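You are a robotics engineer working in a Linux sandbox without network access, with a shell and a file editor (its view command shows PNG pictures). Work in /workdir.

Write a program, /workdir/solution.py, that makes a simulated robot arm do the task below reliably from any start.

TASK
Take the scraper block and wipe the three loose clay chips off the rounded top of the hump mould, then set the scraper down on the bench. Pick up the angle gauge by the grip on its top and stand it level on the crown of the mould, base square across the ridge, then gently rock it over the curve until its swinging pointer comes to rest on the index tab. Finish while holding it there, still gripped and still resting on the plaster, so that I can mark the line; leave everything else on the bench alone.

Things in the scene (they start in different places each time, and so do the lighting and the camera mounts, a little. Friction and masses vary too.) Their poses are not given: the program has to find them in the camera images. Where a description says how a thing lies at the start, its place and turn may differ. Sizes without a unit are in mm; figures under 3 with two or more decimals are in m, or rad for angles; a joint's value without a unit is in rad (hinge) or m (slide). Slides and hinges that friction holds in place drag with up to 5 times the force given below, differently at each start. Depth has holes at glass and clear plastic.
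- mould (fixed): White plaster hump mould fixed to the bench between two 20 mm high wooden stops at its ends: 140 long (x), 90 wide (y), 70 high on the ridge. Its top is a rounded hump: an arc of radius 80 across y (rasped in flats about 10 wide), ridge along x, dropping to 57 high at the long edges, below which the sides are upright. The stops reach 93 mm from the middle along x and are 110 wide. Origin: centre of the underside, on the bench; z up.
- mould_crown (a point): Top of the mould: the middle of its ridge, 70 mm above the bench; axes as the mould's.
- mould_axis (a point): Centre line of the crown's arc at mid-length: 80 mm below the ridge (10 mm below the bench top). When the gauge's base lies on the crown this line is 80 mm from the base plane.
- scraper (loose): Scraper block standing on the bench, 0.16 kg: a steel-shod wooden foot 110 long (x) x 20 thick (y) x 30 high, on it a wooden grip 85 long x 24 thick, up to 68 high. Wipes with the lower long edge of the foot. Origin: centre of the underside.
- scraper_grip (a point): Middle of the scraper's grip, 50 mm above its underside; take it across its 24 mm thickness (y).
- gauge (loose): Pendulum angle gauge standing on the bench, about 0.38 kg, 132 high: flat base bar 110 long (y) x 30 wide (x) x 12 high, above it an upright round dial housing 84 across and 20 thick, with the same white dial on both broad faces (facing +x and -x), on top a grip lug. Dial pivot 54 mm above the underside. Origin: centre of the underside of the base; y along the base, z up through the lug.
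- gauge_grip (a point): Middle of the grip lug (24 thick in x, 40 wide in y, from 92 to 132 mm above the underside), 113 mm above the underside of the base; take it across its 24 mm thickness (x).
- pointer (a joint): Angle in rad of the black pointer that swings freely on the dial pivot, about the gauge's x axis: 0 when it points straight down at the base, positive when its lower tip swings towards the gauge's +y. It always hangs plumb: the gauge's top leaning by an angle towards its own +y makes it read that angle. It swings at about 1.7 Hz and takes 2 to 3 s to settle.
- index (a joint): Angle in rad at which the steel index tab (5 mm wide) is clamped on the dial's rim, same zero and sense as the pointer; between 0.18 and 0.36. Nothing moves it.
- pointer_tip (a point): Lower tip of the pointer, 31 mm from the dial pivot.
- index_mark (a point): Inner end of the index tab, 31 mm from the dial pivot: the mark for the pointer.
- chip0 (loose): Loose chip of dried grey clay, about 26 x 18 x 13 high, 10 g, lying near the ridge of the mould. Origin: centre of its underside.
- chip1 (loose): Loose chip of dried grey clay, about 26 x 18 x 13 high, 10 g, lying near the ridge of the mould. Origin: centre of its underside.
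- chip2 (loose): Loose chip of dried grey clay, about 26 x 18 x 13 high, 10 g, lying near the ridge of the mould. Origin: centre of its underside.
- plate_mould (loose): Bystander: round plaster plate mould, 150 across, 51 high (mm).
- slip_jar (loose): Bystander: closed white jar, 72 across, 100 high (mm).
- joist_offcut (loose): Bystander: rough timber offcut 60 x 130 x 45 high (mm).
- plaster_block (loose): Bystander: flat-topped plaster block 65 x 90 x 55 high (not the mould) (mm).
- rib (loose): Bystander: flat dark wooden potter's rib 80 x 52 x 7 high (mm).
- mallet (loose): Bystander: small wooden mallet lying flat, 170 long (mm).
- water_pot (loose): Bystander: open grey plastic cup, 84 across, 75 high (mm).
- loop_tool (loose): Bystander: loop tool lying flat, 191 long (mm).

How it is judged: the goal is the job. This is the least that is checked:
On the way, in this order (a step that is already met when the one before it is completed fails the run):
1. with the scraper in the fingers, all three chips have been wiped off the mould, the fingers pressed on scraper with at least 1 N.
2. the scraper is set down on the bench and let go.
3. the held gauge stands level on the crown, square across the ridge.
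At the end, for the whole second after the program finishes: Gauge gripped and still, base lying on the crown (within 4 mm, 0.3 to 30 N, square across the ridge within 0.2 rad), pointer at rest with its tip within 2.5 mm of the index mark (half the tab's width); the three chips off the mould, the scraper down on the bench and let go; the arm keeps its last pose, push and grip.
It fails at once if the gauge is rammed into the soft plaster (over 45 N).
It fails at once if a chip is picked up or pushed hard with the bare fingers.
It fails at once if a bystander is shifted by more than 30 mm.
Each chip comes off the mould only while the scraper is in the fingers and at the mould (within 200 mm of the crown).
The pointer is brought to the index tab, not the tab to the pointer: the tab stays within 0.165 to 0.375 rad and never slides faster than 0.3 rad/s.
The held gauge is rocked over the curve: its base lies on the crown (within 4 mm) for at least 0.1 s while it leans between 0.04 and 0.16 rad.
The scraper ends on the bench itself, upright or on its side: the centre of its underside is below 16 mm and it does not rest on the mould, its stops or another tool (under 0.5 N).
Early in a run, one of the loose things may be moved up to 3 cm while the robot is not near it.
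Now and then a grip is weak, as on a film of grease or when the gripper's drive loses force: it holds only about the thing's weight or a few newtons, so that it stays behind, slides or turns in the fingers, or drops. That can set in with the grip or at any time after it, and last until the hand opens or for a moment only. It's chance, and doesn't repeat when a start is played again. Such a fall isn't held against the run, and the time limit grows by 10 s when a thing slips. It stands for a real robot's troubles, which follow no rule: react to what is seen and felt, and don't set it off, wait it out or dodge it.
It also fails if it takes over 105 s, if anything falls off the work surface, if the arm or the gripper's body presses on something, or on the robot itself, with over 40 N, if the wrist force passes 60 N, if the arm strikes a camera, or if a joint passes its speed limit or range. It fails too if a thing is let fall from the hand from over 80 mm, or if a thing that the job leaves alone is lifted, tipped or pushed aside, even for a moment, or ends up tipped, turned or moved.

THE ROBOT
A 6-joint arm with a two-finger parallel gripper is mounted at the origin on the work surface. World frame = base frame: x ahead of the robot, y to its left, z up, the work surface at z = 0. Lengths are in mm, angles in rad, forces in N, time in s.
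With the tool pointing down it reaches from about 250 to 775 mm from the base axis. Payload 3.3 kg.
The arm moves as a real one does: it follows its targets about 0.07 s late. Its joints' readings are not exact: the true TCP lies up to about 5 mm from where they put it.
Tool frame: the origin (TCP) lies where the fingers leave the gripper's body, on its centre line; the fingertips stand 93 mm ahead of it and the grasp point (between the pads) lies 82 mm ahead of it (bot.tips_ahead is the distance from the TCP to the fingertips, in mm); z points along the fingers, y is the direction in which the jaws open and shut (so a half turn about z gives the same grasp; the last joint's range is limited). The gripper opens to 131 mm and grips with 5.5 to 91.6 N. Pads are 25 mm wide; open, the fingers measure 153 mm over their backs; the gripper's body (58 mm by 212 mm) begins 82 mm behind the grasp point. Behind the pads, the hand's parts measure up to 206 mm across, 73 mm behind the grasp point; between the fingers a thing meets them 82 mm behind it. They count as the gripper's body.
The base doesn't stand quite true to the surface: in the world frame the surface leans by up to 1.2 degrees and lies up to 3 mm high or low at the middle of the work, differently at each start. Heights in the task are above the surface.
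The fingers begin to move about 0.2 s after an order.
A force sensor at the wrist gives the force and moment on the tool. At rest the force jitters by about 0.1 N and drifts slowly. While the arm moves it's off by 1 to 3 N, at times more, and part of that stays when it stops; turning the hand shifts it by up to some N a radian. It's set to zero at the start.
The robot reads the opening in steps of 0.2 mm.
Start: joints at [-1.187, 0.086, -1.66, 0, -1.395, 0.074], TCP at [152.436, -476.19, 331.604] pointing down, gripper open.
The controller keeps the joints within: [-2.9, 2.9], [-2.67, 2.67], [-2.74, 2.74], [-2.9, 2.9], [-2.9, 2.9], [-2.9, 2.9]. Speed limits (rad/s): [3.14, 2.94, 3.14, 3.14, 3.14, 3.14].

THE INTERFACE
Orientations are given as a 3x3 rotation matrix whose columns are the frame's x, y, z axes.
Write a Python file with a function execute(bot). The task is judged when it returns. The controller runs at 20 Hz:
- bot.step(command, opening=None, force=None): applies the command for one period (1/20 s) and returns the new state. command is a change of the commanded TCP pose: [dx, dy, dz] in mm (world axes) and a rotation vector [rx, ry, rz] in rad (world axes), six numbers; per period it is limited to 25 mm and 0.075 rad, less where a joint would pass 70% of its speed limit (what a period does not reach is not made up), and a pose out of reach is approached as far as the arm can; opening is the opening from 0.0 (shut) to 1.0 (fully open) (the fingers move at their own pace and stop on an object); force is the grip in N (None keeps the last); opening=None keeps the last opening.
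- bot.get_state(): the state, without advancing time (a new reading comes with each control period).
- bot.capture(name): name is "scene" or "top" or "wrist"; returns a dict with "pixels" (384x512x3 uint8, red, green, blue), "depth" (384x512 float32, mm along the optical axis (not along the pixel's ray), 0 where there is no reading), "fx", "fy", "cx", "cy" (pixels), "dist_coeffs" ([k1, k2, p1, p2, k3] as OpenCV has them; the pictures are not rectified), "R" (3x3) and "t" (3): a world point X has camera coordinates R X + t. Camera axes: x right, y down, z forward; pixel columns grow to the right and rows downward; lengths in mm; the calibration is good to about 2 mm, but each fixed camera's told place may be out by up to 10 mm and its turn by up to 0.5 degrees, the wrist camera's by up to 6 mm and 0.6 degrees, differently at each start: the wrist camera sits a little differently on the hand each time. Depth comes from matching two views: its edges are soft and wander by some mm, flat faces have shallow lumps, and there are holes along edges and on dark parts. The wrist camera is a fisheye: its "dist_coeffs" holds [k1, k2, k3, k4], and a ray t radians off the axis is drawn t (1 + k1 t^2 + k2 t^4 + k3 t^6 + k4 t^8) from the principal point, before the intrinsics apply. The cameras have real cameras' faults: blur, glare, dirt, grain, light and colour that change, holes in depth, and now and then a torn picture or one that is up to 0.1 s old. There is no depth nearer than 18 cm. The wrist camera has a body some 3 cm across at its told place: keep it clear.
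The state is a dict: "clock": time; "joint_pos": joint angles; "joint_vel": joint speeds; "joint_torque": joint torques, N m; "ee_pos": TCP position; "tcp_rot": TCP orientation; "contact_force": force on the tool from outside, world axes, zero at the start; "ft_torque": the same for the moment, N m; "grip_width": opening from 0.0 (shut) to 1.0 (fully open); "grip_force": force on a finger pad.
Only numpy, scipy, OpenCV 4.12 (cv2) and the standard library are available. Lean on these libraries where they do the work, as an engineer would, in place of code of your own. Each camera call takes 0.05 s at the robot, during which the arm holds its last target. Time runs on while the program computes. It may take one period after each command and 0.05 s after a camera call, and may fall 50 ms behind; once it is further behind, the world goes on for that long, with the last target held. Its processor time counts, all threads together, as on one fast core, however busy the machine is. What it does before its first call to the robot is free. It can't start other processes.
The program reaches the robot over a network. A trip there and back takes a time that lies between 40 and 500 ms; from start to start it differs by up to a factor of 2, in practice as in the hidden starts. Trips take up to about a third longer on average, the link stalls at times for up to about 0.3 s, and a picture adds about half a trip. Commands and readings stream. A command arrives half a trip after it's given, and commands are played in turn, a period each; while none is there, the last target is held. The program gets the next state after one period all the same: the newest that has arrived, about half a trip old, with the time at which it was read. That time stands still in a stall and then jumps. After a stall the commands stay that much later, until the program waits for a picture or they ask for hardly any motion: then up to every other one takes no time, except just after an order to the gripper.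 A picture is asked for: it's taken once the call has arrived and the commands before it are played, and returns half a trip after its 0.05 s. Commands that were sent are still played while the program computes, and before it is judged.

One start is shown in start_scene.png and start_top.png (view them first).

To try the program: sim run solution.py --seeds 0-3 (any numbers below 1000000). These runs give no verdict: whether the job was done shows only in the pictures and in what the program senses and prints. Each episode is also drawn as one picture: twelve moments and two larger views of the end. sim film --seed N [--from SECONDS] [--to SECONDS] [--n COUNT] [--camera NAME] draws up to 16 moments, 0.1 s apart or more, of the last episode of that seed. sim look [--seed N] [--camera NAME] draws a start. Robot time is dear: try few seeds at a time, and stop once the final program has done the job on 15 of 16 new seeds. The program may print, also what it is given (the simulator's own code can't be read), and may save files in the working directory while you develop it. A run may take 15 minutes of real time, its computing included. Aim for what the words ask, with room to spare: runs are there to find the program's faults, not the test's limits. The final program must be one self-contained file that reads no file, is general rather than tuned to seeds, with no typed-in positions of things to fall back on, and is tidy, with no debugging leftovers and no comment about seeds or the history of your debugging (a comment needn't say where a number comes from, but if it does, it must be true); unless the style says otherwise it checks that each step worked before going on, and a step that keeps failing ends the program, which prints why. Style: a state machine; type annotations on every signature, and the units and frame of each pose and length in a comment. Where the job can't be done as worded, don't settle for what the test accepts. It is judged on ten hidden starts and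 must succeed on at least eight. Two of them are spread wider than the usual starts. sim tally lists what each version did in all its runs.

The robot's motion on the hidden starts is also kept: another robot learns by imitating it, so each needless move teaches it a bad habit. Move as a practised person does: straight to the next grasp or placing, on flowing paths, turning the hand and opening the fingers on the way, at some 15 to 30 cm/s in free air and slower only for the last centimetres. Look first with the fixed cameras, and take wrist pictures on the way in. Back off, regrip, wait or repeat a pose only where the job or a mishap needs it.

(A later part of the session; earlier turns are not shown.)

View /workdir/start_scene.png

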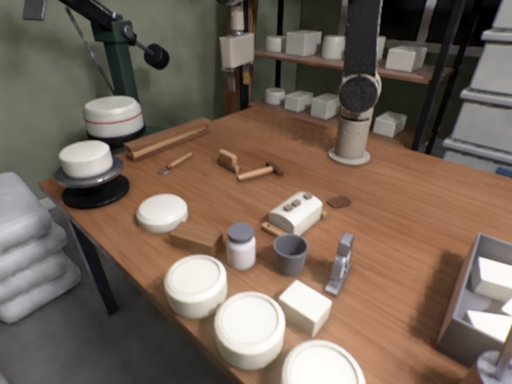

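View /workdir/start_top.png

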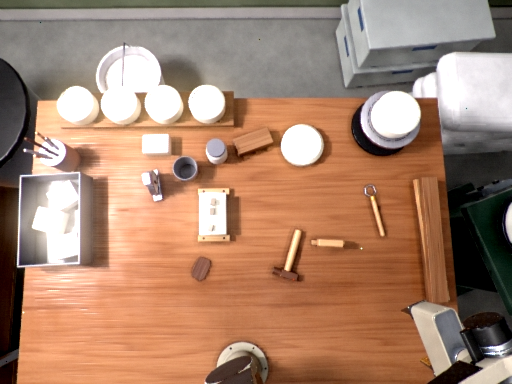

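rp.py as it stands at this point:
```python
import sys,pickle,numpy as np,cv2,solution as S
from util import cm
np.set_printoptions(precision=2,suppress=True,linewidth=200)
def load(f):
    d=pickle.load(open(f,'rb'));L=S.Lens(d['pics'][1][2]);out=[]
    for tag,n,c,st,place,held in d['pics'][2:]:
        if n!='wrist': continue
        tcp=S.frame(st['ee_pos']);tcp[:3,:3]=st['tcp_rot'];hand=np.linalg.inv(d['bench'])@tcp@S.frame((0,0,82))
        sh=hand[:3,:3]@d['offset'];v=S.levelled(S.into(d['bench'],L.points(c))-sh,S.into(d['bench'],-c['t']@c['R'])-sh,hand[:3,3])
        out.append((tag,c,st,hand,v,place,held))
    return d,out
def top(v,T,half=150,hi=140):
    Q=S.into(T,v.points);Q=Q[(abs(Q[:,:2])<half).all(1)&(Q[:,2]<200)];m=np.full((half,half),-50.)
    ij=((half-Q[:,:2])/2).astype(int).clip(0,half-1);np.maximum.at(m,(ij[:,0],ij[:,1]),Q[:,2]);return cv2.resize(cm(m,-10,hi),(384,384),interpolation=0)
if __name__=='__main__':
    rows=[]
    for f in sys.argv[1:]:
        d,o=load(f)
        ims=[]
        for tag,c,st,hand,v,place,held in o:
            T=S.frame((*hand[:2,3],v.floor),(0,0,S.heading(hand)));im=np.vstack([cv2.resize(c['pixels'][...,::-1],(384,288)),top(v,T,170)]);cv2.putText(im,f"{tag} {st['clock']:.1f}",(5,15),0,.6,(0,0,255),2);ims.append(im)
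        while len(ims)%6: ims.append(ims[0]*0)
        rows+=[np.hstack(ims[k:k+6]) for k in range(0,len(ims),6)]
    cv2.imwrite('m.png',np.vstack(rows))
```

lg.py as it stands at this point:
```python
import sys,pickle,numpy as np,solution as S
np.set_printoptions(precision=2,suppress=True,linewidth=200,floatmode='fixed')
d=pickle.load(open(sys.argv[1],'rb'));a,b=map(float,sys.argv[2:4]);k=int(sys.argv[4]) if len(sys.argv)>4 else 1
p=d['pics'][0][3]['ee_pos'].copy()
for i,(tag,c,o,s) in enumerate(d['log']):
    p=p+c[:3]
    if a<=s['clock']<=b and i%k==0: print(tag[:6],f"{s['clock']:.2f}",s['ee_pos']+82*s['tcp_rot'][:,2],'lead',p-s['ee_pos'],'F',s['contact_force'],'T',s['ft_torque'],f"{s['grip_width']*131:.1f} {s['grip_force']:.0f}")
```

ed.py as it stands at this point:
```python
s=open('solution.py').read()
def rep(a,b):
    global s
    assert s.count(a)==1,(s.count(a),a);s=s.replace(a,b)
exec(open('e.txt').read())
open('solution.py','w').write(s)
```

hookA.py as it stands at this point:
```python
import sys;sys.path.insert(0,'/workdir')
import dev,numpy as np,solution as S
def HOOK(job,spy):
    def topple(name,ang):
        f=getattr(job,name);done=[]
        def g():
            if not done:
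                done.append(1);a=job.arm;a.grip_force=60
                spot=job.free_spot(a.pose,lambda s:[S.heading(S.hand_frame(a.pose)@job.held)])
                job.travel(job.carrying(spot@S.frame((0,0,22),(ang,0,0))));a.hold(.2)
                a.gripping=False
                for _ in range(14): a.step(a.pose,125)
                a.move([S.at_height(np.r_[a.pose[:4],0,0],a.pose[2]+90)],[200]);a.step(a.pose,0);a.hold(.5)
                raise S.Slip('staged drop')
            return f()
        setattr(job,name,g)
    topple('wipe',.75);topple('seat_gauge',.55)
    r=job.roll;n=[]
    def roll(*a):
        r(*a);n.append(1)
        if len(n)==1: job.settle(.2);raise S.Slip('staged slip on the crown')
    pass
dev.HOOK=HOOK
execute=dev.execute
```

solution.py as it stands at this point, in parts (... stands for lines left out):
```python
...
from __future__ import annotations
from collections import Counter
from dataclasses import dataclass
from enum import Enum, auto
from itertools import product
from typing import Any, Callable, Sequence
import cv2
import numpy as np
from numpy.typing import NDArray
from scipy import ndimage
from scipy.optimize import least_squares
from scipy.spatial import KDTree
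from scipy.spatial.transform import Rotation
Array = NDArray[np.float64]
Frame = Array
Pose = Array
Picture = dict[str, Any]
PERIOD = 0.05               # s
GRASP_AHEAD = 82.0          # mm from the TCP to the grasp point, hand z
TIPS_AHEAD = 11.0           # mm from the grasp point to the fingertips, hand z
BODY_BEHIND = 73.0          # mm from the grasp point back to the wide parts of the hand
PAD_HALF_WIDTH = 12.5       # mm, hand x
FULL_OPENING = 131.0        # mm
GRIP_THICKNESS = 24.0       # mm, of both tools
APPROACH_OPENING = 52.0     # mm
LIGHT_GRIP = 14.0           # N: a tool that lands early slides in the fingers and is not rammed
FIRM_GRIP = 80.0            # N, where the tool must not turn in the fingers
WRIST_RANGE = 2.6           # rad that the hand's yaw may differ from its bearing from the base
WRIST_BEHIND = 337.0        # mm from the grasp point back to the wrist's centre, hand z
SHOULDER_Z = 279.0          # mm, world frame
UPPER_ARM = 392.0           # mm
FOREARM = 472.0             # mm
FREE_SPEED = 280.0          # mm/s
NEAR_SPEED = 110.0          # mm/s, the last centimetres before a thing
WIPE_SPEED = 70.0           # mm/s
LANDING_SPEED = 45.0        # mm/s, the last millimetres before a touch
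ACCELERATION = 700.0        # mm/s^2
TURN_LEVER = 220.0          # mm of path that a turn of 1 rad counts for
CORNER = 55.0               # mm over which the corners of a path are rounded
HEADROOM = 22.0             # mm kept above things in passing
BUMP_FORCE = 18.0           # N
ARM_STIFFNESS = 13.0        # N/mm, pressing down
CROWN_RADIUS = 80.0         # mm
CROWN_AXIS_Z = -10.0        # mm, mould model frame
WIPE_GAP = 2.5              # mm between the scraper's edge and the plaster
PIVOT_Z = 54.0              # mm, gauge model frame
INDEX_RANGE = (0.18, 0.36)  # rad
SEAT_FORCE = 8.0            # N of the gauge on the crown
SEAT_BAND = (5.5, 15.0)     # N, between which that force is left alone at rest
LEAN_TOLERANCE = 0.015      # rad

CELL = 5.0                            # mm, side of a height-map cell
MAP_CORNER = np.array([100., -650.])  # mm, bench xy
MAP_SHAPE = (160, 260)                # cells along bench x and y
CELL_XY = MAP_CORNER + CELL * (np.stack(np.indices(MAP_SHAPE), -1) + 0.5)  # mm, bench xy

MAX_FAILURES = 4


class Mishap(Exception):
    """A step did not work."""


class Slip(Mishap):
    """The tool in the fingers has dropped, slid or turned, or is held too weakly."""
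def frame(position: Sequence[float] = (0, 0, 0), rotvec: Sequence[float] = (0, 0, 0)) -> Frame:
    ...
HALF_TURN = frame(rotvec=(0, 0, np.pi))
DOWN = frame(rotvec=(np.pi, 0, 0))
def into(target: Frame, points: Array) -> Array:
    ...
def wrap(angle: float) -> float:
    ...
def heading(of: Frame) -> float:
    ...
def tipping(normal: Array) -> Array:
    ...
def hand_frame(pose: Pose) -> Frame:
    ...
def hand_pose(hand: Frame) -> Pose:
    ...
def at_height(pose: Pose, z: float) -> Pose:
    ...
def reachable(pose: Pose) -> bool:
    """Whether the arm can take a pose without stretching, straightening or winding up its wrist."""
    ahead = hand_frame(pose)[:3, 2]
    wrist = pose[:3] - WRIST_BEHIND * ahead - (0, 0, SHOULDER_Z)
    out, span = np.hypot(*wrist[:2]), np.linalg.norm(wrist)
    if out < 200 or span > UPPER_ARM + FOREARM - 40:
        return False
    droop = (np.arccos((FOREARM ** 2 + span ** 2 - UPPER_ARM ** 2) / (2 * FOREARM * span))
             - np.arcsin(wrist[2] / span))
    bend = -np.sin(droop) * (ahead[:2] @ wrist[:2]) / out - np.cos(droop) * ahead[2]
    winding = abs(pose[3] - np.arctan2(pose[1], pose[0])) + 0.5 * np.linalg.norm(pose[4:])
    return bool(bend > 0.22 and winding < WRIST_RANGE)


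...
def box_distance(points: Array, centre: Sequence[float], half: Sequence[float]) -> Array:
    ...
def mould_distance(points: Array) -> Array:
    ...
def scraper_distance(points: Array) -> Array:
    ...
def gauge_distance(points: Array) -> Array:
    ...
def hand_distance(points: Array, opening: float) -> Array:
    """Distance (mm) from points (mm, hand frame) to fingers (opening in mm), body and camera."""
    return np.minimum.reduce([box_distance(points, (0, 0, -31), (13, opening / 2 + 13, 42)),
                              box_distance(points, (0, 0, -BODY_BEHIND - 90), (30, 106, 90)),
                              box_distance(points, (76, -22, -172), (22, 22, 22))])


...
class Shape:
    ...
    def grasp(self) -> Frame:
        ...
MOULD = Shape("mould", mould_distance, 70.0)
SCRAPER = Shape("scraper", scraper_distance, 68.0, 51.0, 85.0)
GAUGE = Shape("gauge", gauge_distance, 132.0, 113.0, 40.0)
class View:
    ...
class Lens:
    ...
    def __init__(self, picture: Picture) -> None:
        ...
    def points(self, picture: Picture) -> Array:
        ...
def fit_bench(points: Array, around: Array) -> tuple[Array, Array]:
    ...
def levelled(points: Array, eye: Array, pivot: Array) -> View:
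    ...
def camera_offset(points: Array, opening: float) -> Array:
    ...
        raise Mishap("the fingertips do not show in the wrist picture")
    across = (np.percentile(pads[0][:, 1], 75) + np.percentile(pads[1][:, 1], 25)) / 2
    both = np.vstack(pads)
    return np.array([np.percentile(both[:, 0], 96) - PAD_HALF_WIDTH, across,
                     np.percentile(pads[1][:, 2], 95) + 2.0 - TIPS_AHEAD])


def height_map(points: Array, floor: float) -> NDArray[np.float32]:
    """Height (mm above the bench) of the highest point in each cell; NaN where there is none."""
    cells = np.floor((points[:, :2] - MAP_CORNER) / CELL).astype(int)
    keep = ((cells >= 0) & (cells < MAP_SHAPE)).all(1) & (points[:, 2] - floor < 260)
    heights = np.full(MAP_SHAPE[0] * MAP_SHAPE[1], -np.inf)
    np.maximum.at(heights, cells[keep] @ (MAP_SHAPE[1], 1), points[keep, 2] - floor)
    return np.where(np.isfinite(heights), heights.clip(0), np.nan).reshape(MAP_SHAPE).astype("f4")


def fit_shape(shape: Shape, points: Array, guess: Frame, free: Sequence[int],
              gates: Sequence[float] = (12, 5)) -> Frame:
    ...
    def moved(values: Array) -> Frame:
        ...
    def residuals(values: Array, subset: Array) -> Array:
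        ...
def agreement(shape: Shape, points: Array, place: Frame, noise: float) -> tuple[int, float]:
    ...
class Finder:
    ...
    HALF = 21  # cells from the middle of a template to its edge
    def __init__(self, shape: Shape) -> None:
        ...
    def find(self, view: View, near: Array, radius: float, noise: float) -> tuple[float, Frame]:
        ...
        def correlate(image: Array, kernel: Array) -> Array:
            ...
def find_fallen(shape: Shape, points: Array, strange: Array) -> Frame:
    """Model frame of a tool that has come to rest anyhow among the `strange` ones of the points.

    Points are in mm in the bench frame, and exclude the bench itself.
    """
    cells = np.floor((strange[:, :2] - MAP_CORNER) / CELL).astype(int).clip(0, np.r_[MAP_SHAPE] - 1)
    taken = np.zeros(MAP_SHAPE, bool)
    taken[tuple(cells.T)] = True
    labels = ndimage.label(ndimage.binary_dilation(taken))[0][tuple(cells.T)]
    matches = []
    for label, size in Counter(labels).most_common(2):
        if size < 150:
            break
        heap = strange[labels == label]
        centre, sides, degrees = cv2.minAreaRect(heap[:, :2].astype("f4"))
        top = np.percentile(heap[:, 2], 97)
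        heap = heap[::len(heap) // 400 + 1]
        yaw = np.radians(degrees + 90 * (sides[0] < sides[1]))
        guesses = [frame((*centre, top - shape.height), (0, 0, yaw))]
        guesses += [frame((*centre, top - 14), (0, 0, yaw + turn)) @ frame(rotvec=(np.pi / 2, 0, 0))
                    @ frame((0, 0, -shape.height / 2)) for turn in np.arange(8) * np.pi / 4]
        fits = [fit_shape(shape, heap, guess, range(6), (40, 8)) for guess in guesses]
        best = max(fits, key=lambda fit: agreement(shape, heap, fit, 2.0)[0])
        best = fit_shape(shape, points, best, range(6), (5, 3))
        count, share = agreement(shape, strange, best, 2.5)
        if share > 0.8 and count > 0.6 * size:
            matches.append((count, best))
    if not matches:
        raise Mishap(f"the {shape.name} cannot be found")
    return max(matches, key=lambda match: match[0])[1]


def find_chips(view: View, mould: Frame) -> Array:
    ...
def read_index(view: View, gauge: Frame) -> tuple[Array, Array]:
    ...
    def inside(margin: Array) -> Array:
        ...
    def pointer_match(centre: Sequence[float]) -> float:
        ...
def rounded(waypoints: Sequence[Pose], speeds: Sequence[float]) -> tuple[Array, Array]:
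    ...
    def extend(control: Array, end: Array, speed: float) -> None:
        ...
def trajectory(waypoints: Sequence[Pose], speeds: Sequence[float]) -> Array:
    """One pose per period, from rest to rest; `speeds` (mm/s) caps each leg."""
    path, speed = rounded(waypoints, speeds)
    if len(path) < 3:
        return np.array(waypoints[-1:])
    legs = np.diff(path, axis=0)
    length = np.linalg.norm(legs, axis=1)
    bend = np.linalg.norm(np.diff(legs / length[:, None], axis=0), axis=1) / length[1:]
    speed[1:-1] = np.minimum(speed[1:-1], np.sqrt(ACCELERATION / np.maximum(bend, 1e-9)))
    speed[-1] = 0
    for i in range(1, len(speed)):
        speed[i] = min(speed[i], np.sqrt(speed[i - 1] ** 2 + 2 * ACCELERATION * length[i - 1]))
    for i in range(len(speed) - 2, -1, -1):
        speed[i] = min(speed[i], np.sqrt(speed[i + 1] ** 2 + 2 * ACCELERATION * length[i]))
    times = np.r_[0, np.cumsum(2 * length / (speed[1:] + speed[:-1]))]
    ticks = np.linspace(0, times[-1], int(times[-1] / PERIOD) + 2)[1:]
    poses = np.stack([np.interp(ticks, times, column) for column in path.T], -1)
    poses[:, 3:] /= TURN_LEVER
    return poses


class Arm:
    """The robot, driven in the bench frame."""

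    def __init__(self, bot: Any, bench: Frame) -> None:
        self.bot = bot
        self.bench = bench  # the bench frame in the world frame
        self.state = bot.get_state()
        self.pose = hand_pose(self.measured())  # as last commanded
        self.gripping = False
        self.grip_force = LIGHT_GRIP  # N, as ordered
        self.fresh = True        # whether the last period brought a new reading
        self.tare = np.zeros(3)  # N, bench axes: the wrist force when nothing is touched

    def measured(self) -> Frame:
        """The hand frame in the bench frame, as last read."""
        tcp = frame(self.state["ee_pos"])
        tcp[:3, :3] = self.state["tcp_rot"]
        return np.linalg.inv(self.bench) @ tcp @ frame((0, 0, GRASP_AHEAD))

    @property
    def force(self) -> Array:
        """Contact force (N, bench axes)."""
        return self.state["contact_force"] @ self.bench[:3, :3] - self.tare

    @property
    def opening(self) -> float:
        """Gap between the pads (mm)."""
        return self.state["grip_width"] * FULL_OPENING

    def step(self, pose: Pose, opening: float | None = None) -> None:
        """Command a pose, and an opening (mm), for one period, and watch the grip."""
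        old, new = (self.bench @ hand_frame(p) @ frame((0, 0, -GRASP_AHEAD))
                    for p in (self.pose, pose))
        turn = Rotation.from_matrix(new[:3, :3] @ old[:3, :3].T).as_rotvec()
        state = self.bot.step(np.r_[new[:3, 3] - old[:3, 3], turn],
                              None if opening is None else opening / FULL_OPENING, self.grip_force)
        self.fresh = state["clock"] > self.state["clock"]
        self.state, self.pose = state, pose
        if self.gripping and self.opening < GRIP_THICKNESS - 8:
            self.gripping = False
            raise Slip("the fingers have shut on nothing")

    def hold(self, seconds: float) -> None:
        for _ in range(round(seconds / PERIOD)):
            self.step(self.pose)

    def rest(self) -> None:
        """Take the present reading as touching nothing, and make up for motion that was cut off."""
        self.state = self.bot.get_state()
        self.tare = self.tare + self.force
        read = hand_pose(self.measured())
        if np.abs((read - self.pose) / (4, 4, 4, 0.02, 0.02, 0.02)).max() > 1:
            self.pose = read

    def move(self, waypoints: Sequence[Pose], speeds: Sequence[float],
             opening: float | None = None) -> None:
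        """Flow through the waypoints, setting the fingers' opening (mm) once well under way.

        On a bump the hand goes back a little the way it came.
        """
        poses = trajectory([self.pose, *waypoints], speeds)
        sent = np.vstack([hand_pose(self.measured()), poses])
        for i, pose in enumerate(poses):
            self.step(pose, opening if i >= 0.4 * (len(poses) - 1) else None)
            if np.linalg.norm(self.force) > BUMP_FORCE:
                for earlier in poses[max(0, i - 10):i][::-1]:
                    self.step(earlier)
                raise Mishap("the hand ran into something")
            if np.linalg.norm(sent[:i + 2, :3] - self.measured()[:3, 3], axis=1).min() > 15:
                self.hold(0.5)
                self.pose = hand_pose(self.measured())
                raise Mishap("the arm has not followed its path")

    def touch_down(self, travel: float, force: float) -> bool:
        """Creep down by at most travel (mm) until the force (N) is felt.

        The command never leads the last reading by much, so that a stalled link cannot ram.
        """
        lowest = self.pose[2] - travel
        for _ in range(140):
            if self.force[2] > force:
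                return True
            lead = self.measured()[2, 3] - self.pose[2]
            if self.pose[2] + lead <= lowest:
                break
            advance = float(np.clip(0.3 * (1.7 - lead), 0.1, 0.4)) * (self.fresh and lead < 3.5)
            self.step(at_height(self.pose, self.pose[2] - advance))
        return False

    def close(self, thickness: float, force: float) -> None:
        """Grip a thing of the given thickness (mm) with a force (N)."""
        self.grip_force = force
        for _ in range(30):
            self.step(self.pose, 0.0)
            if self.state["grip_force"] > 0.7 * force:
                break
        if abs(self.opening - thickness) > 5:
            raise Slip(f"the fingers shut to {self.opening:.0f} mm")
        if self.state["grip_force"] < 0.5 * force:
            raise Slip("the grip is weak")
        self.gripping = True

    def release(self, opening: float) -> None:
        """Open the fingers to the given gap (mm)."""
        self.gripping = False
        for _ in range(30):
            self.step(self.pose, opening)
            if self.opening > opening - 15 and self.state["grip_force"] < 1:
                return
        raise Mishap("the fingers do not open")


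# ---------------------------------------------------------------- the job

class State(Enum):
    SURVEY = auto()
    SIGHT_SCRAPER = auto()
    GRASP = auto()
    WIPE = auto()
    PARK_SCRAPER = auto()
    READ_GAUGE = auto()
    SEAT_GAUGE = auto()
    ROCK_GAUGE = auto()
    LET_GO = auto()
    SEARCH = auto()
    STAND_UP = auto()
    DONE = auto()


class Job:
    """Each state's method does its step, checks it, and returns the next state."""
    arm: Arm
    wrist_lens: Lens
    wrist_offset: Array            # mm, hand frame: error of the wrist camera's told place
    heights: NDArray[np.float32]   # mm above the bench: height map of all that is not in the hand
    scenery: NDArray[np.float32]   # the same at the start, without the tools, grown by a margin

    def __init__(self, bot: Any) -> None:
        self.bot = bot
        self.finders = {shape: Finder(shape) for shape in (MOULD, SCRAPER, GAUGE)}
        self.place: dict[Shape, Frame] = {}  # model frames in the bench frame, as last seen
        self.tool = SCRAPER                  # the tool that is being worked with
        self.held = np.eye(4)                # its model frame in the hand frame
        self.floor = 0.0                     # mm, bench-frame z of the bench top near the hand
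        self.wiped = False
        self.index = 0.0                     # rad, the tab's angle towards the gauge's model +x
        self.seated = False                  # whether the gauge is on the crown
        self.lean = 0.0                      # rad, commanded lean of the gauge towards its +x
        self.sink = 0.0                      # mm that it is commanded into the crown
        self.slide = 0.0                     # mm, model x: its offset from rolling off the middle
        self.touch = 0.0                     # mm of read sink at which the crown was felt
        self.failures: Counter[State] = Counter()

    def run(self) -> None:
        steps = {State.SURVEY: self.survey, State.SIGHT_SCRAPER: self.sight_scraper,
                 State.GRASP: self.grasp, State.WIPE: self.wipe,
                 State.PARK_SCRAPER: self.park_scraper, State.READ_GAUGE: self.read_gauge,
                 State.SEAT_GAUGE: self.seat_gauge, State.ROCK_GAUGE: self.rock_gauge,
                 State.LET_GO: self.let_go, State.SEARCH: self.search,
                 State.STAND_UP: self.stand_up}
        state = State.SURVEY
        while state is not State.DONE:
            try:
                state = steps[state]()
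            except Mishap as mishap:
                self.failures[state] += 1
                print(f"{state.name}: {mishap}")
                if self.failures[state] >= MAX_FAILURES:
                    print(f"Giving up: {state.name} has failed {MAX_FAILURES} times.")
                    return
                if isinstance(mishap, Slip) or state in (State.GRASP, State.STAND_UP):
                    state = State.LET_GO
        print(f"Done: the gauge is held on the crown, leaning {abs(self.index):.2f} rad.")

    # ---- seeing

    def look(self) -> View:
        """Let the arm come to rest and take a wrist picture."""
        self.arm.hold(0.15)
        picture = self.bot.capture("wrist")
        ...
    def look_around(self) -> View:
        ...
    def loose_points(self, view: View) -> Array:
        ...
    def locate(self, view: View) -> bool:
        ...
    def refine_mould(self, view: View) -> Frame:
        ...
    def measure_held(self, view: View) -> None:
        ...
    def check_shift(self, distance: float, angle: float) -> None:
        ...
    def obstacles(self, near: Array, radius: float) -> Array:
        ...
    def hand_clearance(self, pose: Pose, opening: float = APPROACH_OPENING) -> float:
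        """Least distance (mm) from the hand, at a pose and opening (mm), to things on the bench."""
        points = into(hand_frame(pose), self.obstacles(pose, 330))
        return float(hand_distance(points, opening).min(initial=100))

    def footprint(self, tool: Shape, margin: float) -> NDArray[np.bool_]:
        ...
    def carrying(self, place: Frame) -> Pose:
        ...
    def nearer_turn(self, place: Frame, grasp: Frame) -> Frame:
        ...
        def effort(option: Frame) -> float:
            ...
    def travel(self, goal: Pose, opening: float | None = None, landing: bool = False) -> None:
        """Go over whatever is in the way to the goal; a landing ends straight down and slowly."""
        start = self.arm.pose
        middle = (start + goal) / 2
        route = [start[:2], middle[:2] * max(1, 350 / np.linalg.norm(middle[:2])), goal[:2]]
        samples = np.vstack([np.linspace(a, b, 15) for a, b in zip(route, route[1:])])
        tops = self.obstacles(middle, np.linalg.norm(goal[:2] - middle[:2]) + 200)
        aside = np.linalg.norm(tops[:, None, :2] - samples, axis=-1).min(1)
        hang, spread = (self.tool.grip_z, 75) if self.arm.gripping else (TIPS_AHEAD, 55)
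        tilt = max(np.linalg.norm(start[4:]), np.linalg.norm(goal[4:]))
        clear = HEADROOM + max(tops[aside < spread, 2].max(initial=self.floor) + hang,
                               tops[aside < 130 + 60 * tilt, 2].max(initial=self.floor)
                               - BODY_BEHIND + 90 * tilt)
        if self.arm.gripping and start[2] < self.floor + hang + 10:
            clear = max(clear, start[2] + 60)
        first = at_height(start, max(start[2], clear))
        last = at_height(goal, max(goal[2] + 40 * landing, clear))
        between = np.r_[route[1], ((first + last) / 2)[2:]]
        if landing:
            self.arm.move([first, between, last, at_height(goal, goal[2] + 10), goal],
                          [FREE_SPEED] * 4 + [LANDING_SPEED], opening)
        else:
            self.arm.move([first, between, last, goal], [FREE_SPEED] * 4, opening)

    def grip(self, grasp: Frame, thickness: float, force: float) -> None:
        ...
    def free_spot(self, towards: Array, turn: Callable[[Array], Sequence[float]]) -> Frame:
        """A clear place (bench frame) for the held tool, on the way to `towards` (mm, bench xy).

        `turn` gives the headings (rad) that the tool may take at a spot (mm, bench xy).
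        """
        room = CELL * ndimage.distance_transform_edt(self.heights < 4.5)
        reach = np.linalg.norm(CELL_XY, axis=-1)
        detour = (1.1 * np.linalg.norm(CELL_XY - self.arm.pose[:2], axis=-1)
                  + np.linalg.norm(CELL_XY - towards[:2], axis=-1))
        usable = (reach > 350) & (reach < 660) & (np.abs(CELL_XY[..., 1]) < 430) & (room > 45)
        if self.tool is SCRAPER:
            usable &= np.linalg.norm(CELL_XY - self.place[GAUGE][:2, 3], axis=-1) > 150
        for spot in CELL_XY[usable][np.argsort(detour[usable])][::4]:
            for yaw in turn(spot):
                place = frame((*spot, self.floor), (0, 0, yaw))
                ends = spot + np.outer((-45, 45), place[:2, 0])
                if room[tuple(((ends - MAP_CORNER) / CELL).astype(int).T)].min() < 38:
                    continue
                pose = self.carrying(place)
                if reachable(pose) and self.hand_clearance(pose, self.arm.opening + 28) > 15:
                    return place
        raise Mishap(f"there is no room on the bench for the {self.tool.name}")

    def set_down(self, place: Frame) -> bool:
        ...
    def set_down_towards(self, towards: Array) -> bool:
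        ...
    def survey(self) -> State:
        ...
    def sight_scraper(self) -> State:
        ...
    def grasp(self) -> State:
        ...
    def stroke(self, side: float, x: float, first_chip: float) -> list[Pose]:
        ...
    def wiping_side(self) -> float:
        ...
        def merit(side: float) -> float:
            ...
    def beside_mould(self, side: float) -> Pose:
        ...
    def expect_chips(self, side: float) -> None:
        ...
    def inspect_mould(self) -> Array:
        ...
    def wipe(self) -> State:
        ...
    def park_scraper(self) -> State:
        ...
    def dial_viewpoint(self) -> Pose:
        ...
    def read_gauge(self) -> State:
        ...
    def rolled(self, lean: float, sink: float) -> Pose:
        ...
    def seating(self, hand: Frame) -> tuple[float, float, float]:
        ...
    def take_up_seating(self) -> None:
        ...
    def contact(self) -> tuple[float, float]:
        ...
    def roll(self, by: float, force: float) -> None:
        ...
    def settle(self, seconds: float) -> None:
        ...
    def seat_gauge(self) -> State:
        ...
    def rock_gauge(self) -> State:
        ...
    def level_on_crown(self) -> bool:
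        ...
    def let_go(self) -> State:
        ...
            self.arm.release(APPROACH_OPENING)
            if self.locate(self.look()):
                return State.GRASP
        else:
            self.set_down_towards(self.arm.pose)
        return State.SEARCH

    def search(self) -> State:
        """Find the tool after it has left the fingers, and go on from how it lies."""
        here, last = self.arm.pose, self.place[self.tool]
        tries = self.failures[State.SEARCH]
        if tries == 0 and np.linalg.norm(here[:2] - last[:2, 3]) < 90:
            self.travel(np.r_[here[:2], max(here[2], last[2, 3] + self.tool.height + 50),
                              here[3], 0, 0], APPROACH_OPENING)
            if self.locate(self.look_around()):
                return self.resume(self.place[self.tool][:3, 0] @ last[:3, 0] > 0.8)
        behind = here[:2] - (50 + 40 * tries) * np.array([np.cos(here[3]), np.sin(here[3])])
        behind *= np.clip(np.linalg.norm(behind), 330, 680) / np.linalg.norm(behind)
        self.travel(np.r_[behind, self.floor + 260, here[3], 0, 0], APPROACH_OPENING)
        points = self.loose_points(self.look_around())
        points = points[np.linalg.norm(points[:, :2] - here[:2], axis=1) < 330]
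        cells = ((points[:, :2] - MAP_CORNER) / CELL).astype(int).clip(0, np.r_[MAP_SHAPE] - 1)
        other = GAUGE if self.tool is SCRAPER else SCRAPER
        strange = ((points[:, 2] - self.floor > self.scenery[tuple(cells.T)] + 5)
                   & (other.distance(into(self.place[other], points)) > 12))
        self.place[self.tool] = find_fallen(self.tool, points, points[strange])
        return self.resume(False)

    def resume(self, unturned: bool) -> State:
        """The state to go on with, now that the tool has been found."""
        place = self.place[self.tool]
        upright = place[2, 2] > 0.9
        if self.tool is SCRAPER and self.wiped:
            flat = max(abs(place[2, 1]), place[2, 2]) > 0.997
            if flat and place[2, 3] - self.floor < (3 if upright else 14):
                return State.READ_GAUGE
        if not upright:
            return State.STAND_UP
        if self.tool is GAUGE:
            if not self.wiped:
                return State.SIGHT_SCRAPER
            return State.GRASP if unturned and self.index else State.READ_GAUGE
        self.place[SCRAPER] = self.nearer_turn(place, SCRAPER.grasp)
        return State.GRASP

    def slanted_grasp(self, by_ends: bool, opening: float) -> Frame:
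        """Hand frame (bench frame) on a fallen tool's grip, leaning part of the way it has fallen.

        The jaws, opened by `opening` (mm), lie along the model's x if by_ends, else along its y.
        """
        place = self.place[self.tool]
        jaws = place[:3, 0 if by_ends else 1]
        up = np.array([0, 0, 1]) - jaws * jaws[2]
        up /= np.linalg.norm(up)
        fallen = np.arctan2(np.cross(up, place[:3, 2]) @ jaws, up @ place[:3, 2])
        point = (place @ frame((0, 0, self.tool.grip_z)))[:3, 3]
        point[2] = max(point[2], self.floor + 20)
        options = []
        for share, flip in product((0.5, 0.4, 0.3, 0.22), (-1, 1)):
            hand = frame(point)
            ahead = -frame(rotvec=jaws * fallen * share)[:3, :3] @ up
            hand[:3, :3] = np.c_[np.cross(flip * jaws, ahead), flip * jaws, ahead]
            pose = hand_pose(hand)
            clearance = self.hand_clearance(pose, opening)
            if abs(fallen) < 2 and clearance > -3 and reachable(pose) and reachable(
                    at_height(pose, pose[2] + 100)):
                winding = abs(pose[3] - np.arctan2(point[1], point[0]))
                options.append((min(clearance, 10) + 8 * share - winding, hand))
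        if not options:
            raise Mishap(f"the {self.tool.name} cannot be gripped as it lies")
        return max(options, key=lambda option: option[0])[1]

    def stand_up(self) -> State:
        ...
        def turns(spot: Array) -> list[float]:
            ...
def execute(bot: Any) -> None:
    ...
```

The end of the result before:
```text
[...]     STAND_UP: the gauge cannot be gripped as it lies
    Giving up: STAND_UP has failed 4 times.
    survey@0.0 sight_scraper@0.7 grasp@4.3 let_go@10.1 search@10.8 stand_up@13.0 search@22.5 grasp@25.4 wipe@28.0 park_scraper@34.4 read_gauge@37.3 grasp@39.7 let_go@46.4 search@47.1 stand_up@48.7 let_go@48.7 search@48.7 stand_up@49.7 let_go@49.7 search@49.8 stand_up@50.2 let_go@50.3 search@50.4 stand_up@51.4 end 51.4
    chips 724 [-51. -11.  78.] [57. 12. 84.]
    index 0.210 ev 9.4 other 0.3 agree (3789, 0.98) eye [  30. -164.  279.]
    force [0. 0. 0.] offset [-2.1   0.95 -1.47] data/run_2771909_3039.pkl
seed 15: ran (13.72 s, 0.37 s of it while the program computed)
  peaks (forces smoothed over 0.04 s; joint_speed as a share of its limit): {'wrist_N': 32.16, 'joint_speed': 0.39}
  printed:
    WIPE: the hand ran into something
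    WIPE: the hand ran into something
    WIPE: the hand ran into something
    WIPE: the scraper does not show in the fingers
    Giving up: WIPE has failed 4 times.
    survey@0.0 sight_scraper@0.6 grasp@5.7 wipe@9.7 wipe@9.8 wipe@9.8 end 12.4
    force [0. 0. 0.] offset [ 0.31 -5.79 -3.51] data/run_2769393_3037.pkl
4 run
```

```bash
cd /workdir; cat > rp2.py <<'E'
from rp import *
ims=[]
for f,sel in (('data/run_2771635_3034.pkl',[-1]),('data/run_2772057_3036.pkl',[-4,-3,-1]),('data/run_2771909_3039.pkl',[-1]),('data/run_2769393_3037.pkl',[-1])):
    d,o=load(f)
    for k in sel:
        tag,c,st,hand,v,place,held=o[k]
        T=S.frame((*hand[:2,3],v.floor),(0,0,0));im=np.vstack([cv2.resize(c['pixels'][...,::-1],(384,288)),top(v,T,250)]);ims.append(im);print(hand[:3,3],S.heading(hand))
    print(f,d['place']['gauge'],d['place']['mould'][:3,3])
cv2.imwrite('m.png',np.vstack([np.hstack(ims[:3]),np.hstack(ims[3:])]))
E
python3 rp2.py; python3 lg.py data/run_2769393_3037.pkl 8.5 10.2 2
```

View /workdir/m.png

```text
[573.69 268.09 264.75] 1.596945666568545
data/run_2771635_3034.pkl [[ -0.02   0.02   1.   513.22]
 [  1.     0.     0.02 317.82]
 [ -0.     1.    -0.02  16.82]
 [  0.     0.     0.     1.  ]] [456.75 -29.03   0.77]
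[559.2  225.82 266.69] 0.7157665214185787
[490.61 165.74 264.2 ] 0.7147387283230947
[327.96 -38.69 262.11] 0.7134916093191201
data/run_2772057_3036.pkl [[  0.75  -0.66   0.   531.89]
 [  0.66   0.75   0.   314.14]
 [  0.     0.     1.     2.93]
 [  0.     0.     0.     1.  ]] [666.96  -5.76   1.88]
[470.29 329.97 262.34] -0.9716985057233244
data/run_2771909_3039.pkl [[  0.57  -0.02  -0.82 544.27]
 [ -0.82  -0.02  -0.57 317.21]
 [ -0.     1.    -0.03  16.82]
 [  0.     0.     0.     1.  ]] [554.42  -3.1    1.5 ]
[435.97 -23.44 160.82] -0.27454012782497517
data/run_2769393_3037.pkl [[  -0.06   -1.      0.    499.51]
 [   1.     -0.06    0.   -132.67]
 [   0.      0.      1.      0.  ]
 [   0.      0.      0.      1.  ]] [486.36  13.86  -1.16]
grasp 8.57 [375.95 199.47  96.85] lead [ -0.73  -0.73 -23.07] F [ 0.01 -1.07 -2.22] T [-0.81 -1.07 -0.04] 23.8 60
grasp 8.68 [374.26 198.92  85.81] lead [  0.14   0.29 -21.68] F [-2.66  0.31 -0.84] T [-0.70 -0.82  0.04] 23.8 60
grasp 8.78 [376.51 199.45  71.83] lead [ -1.80  -0.08 -11.39] F [ 0.28 -1.13 -1.97] T [-0.77 -1.05 -0.06] 23.8 60
grasp 8.88 [375.63 199.40  63.30] lead [-1.13 -0.05 -2.72] F [-0.80 -0.70 -2.03] T [-0.80 -1.02 -0.01] 23.8 60
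grasp 8.97 [374.78 199.35  61.41] lead [-0.39 -0.00 -0.74] F [-0.83 -0.52 -1.06] T [-0.73 -0.94 -0.02] 23.8 60
grasp 9.07 [374.67 199.38  61.37] lead [-0.29 -0.02 -0.68] F [-0.68 -0.57 -1.22] T [-0.74 -0.96 -0.01] 23.8 60
grasp 9.18 [374.57 199.37  61.23] lead [-0.19 -0.01 -0.55] F [-0.64 -0.52 -1.12] T [-0.75 -0.95 -0.01] 23.8 60
grasp 9.28 [374.49 199.36  61.10] lead [-0.10 -0.00 -0.42] F [-0.53 -0.75 -0.85] T [-0.71 -0.91 -0.02] 24.0 4
grasp 9.38 [374.43 199.45  61.11] lead [-0.04 -0.07 -0.42] F [-0.80 -0.54  0.65] T [-0.56 -0.72 -0.02] 39.8 0
grasp 9.47 [374.48 199.50  61.13] lead [-0.08 -0.10 -0.43] F [-0.67 -0.52  1.22] T [-0.54 -0.70 -0.03] 62.5 0
grasp 9.57 [374.35 199.50  61.08] lead [ 0.03 -0.11 -0.38] F [-0.85 -0.53 -0.22] T [-0.60 -0.79 -0.02] 85.6 0
grasp 9.68 [374.28 199.48  61.05] lead [ 0.09 -0.09 -0.34] F [-0.87 -0.57 -0.37] T [-0.62 -0.79 -0.01] 108.9 0
wipe 9.78 [373.08 200.72  62.72] lead [ 0.82 -0.92  0.23] F [-4.99 -2.11 35.20] T [1.39 3.08 0.35] 122.8 18
wipe 9.88 [372.93 200.86  63.62] lead [ 1.02 -1.07  1.55] F [-5.84  0.72 16.04] T [0.68 1.65 0.20] 124.4 9
wipe 9.97 [373.43 200.58  64.34] lead [ 0.74 -0.97  7.38] F [-1.97 -0.15  3.86] T [-0.34 -0.20  0.05] 124.9 2
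wipe 10.07 [374.42 199.96  65.85] lead [-0.01 -0.76 19.53] F [-0.52 -0.27 -0.61] T [-0.67 -0.81  0.01] 124.9 0
wipe 10.18 [373.72 199.23  74.55] lead [ 0.61 -0.60 31.56] F [-0.68 -1.30 -2.02] T [-0.65 -0.86 -0.02] 124.9 0
```

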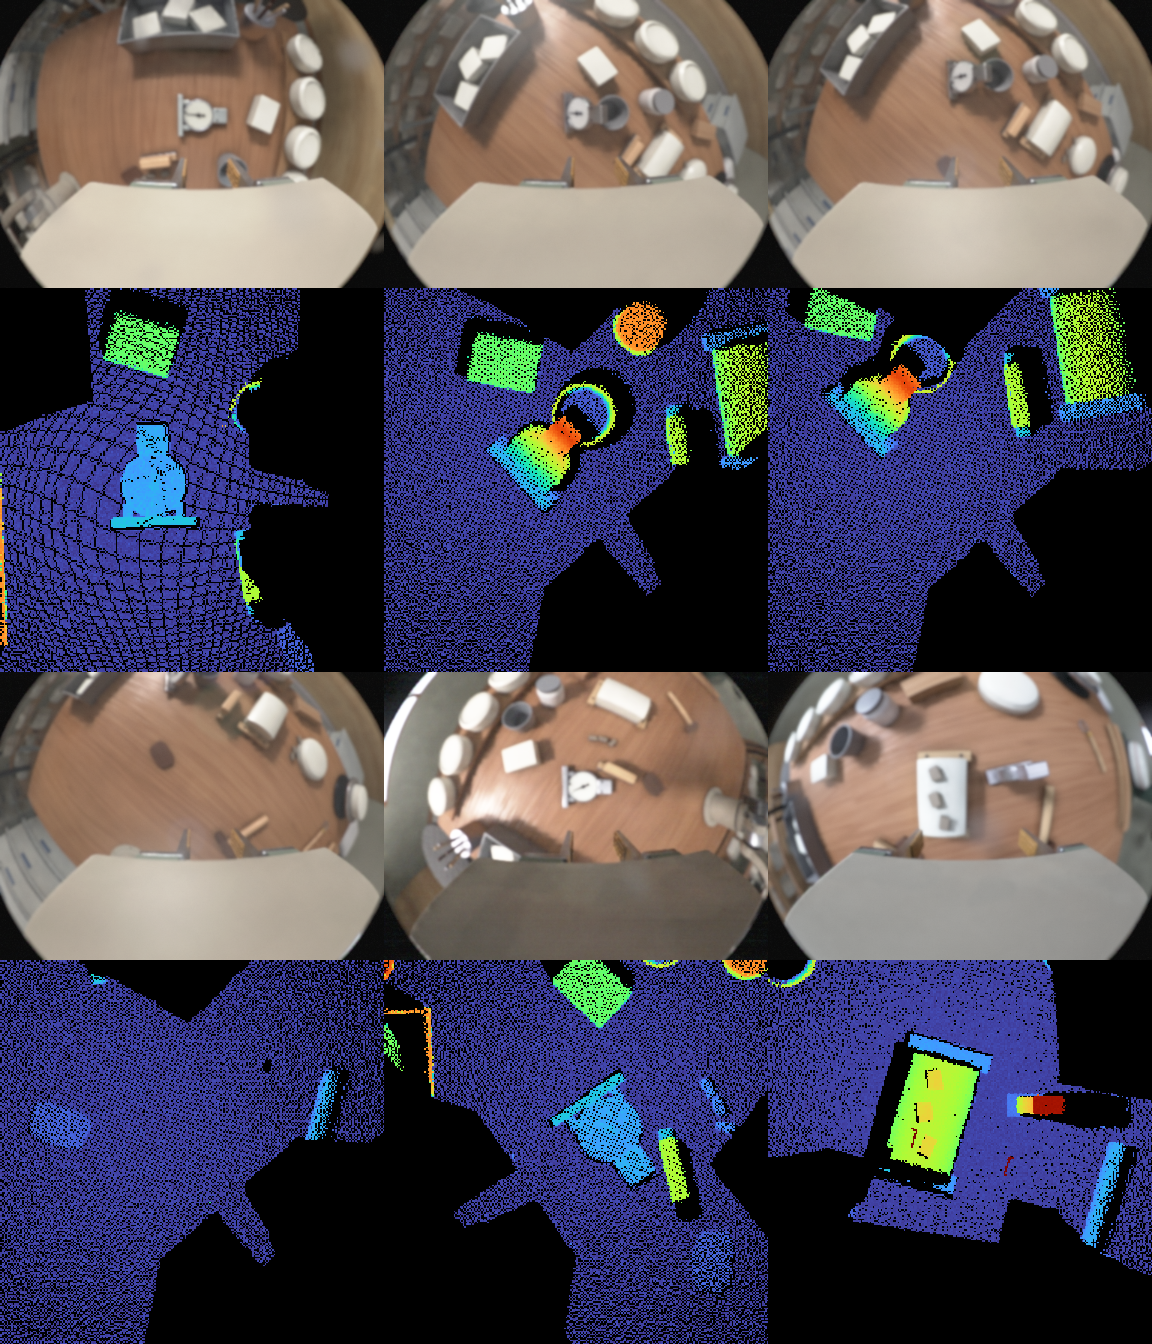

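```bash
cd /workdir; cat > e.txt <<'E'
def between(a,b,new):
    global s
    i=s.index(a);j=s.index(b,i);s=s[:i]+new+s[j:]
rep('''    bend = -np.sin(droop) * (ahead[:2] @ wrist[:2]) / out - np.cos(droop) * ahead[2]
''','''    outward = ahead[:2] @ wrist[:2] / out
    straight = np.cos(droop) * outward - np.sin(droop) * ahead[2]
    under = -np.sin(droop) * outward - np.cos(droop) * ahead[2]
''')
rep("bend > 0.22 and winding","straight < 0.95 and under > -0.15 and winding")
rep('''                              box_distance(points, (76, -22, -172), (22, 22, 22))])''','''                              box_distance(points, (0, 0, -WRIST_BEHIND), (55, 70, 90)),
                              box_distance(points, (76, -22, -172), (22, 22, 22))])''')
rep("to fingers (opening in mm), body and camera.","to the hand and wrist; opening in mm.")
rep("self.obstacles(pose, 330))","self.obstacles(pose, 450))")
between("        heap = strange[labels == label]","        fits = [",'''        heap = strange[labels == label]
        heap = heap[::len(heap) // 400 + 1]
        centre, sides, degrees = cv2.minAreaRect(heap[:, :2].astype("f4"))
        yaw = np.radians(degrees + 90 * (sides[0] < sides[1]))
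        guesses = [frame((*centre, np.percentile(heap[:, 2], 97) - shape.height), (0, 0, yaw))]
        normal = np.linalg.eigh(np.cov(heap.T))[1][:, 0]
        face = frame(heap.mean(0), tipping(normal * np.sign(normal[2])))
        guesses += [face @ frame((0, 0, -10), (0, 0, turn)) @ frame(rotvec=(np.pi / 2, 0, 0))
                    @ frame((0, 0, -0.45 * shape.height)) for turn in np.arange(8) * np.pi / 4]
''')
rep('''    path, speed = rounded(waypoints, speeds)
''','''    path, speed = rounded(waypoints, speeds)
    distinct = np.r_[True, np.linalg.norm(np.diff(path, axis=0), axis=1) > 1e-6]
    path, speed = path[distinct], speed[distinct]
''')
rep('''        route = [start[:2], middle[:2] * max(1, 350 / np.linalg.norm(middle[:2])), goal[:2]]
''','''        if not landing and np.abs((goal - start) * (1, 1, 0, 50, 50, 50)).max() < 6:
            self.arm.move([goal], [FREE_SPEED], opening)
            return
        bow = min(350, np.linalg.norm(start[:2]), np.linalg.norm(goal[:2]))  # mm from the base
        route = [start[:2], middle[:2] * max(1, bow / np.linalg.norm(middle[:2])), goal[:2]]
''')
rep('''        for i, pose in enumerate(poses):
''','''        limit = max(BUMP_FORCE, np.linalg.norm(self.force) + 6)
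        for i, pose in enumerate(poses):
''')
rep("np.linalg.norm(self.force) > BUMP_FORCE","np.linalg.norm(self.force) > limit")
rep("for share, flip in product((0.5, 0.4, 0.3, 0.22), (-1, 1)):","""shares = (0.5, 0.4, 0.3, 0.22) + ((0.1, 0.0) if self.tool is GAUGE else ())
        for share, flip in product(shares, (-1, 1)):""")
rep("at_height(pose, pose[2] + 100)","at_height(pose, pose[2] + 80)")
rep("min(clearance, 10) + 8 * share","min(clearance, 10) + 15 * share")
between("        while state is not State.DONE:","    # ---- seeing",'''        for _ in range(MAX_STEPS):
            try:
                following = steps[state]()
                self.failures[state] = 0
                state = following
            except Mishap as mishap:
                self.failures[state] += 1
                print(f"{state.name}: {mishap}")
                if self.failures[state] >= MAX_FAILURES:
                    print(f"Giving up: {state.name} has failed {MAX_FAILURES} times running.")
                    return
                if isinstance(mishap, Slip) or state in (State.GRASP, State.STAND_UP):
                    state = State.LET_GO
            if state is State.DONE:
                print(f"Done: the gauge is held on the crown, leaning {abs(self.index):.2f} rad.")
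                return
        print(f"Giving up: the job is not done after {MAX_STEPS} steps.")

''')
rep("MAX_FAILURES = 4\n","MAX_FAILURES = 4\nMAX_STEPS = 50\n")
between("    def search(","    def resume(",'''    def search(self) -> State:
        """Find the tool after it has left the fingers, and go on from how it lies."""
        tries = self.failures[State.SEARCH]
        last = self.place[self.tool]
        if tries == 0:
            here = self.lost_at = self.arm.pose
            if np.linalg.norm(here[:2] - last[:2, 3]) < 90 and last[2, 2] > 0.9:
                z = max(here[2], last[2, 3] + self.tool.height + 50)
                self.travel(np.r_[here[:2], z, here[3], 0, 0], APPROACH_OPENING)
                if self.locate(self.look_around()):
                    return self.resume(self.place[self.tool][:3, 0] @ last[:3, 0] > 0.8)
        yaw = self.lost_at[3]
        aside = ((-50, 0), (-150, 60), (-20, -90), (-200, -60))[tries]  # mm, along and across yaw
        above = (frame(self.lost_at[:3], (0, 0, yaw)) @ frame((*aside, 0)))[:2, 3]
        above *= np.clip(np.linalg.norm(above), 330, 680) / np.linalg.norm(above)
        self.travel(np.r_[above, self.floor + 260, yaw, 0, 0], APPROACH_OPENING)
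        points = self.loose_points(self.look_around())
        points = points[np.linalg.norm(points[:, :2] - self.lost_at[:2], axis=1) < 330]
        other = GAUGE if self.tool is SCRAPER else SCRAPER
        strange = ((points[:, 2] - self.floor > self.scenery[cells_of(points)] + 5)
                   & (other.distance(into(self.place[other], points)) > 12))
        self.place[self.tool] = find_fallen(self.tool, points, points[strange])
        return self.resume(False)

''')
rep("    wrist_lens: Lens\n","    wrist_lens: Lens\n    lost_at: Pose                  # of the hand, when a search began\n")
rep('''def height_map(''','''def cells_of(points: Array) -> tuple[NDArray[np.int_], ...]:
    """Index into a height map for points (mm, bench frame), clamped to the map's edge."""
    cells = ((points[:, :2] - MAP_CORNER) / CELL).astype(int)
    return tuple(cells.clip(0, np.subtract(MAP_SHAPE, 1)).T)


def height_map(''')
between("    cells = np.floor((strange","    matches = []",'''    taken = np.zeros(MAP_SHAPE, bool)
    taken[cells_of(strange)] = True
    labels = ndimage.label(ndimage.binary_dilation(taken))[0][cells_of(strange)]
''')
rep("room[tuple(((ends - MAP_CORNER) / CELL).astype(int).T)]","room[cells_of(ends)]")
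E
python3 ed.py; sed -i 's/for _ in range(14): a.step(a.pose,125)/for _ in range(14): a.step(a.pose,90 if name=="wipe" else 125)/' hookA.py; sim run hookA.py --seeds 8,9,14,15 | grep -v "held\|drawn\|touch"
```

```text
seed 8: ran (59.0 s, 1.13 s of it while the program computed)
  peaks (forces smoothed over 0.04 s; joint_speed as a share of its limit): {'wrist_N': 13.58, 'joint_speed': 0.61}
  printed:
    WIPE: the fingers have shut on nothing
    SEAT_GAUGE: staged drop
    survey@0.0 sight_scraper@0.6 grasp@3.8 let_go@5.7 search@6.2 grasp@7.0 wipe@8.3 park_scraper@14.7 read_gauge@17.5 grasp@20.1 let_go@26.0 search@26.6 stand_up@28.4 search@39.4 read_gauge@42.7 grasp@45.9 seat_gauge@47.8 rock_gauge@52.7 end 57.6
    chips 725 [-50. -13.  77.] [51.  8. 84.]
    index 0.210 ev 9.4 other 1.0 agree (3689, 0.96) eye [ 25. 213. 258.]
    index -0.230 ev 9.8 other 0.9 agree (3689, 0.97) eye [  30. -182.  277.]
    force [ 0.1  -1.74 17.32] offset [-1.48 -2.22 -2.87] data/run_2784887_7236.pkl
seed 9: ran (69.4 s, 1.49 s of it while the program computed)
  peaks (forces smoothed over 0.04 s; joint_speed as a share of its limit): {'wrist_N': 10.73, 'joint_speed': 0.58}
  printed:
    WIPE: staged drop
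    SEAT_GAUGE: staged drop
    survey@0.0 sight_scraper@0.6 grasp@4.4 let_go@10.2 search@10.7 stand_up@12.7 search@20.0 grasp@22.0 wipe@24.5 park_scraper@31.4 read_gauge@34.2 grasp@36.1 let_go@42.7 search@43.4 stand_up@44.8 search@53.2 read_gauge@55.1 grasp@57.6 seat_gauge@59.5 rock_gauge@64.2 end 68.0
    chips 643 [-52. -11.  75.] [51. 19. 85.]
    index -0.360 ev 10.0 other 0.6 agree (2911, 0.98) eye [  46. -187.  309.]
    index -0.340 ev 8.9 other 0.8 agree (3711, 0.96) eye [ 32. 219. 253.]
    force [-0.93 -2.52  7.91] offset [ 0.39  2.22 -2.17] data/run_2785675_7235.pkl
seed 14: ran (55.26 s, 3.09 s of it while the program computed)
  peaks (forces smoothed over 0.04 s; joint_speed as a share of its limit): {'wrist_N': 7.72, 'joint_speed': 0.45}
  printed:
    WIPE: staged drop
    SEAT_GAUGE: staged drop
    STAND_UP: the gauge cannot be gripped as it lies
    STAND_UP: the gauge cannot be gripped as it lies
    STAND_UP: the gauge cannot be gripped as it lies
    STAND_UP: the gauge cannot be gripped as it lies
    Giving up: STAND_UP has failed 4 times running.
    survey@0.0 sight_scraper@0.7 grasp@4.3 let_go@10.1 search@10.7 stand_up@12.9 search@22.7 grasp@25.6 wipe@28.1 park_scraper@34.5 read_gauge@37.4 grasp@39.9 let_go@46.6 search@47.3 stand_up@48.8 let_go@48.8 search@48.9 stand_up@50.4 let_go@50.4 search@50.5 stand_up@52.0 let_go@52.0 search@52.1 stand_up@53.8 end 53.8
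    chips 732 [-52. -10.  77.] [57. 12. 84.]
    index 0.200 ev 10.2 other 0.2 agree (3721, 0.96) eye [  30. -164.  279.]
    force [-0. -0.  0.] offset [-2.1   0.95 -1.47] data/run_2784843_7238.pkl
seed 15: ran (72.99 s, 1.28 s of it while the program computed)
  peaks (forces smoothed over 0.04 s; joint_speed as a share of its limit): {'wrist_N': 14.9, 'joint_speed': 0.54}
  printed:
    WIPE: staged drop
    SEAT_GAUGE: staged drop
    survey@0.0 sight_scraper@0.6 grasp@5.7 let_go@11.9 search@12.4 stand_up@14.3 search@22.4 grasp@25.2 wipe@27.7 park_scraper@33.9 read_gauge@36.6 grasp@39.0 let_go@45.5 search@46.2 stand_up@48.0 search@57.0 read_gauge@59.8 grasp@62.3 seat_gauge@64.2 rock_gauge@68.0 end 71.6
    chips 661 [-53.  -9.  77.] [58. 20. 84.]
    index -0.335 ev 13.7 other 1.8 agree (3736, 0.97) eye [  32. -178.  277.]
    index -0.315 ev 10.3 other 3.0 agree (3800, 0.97) eye [ 28. 210. 258.]
    force [-1.83  2.29  8.91] offset [ 0.3  -5.78 -3.5 ] data/run_2785488_7239.pkl
4 run
```

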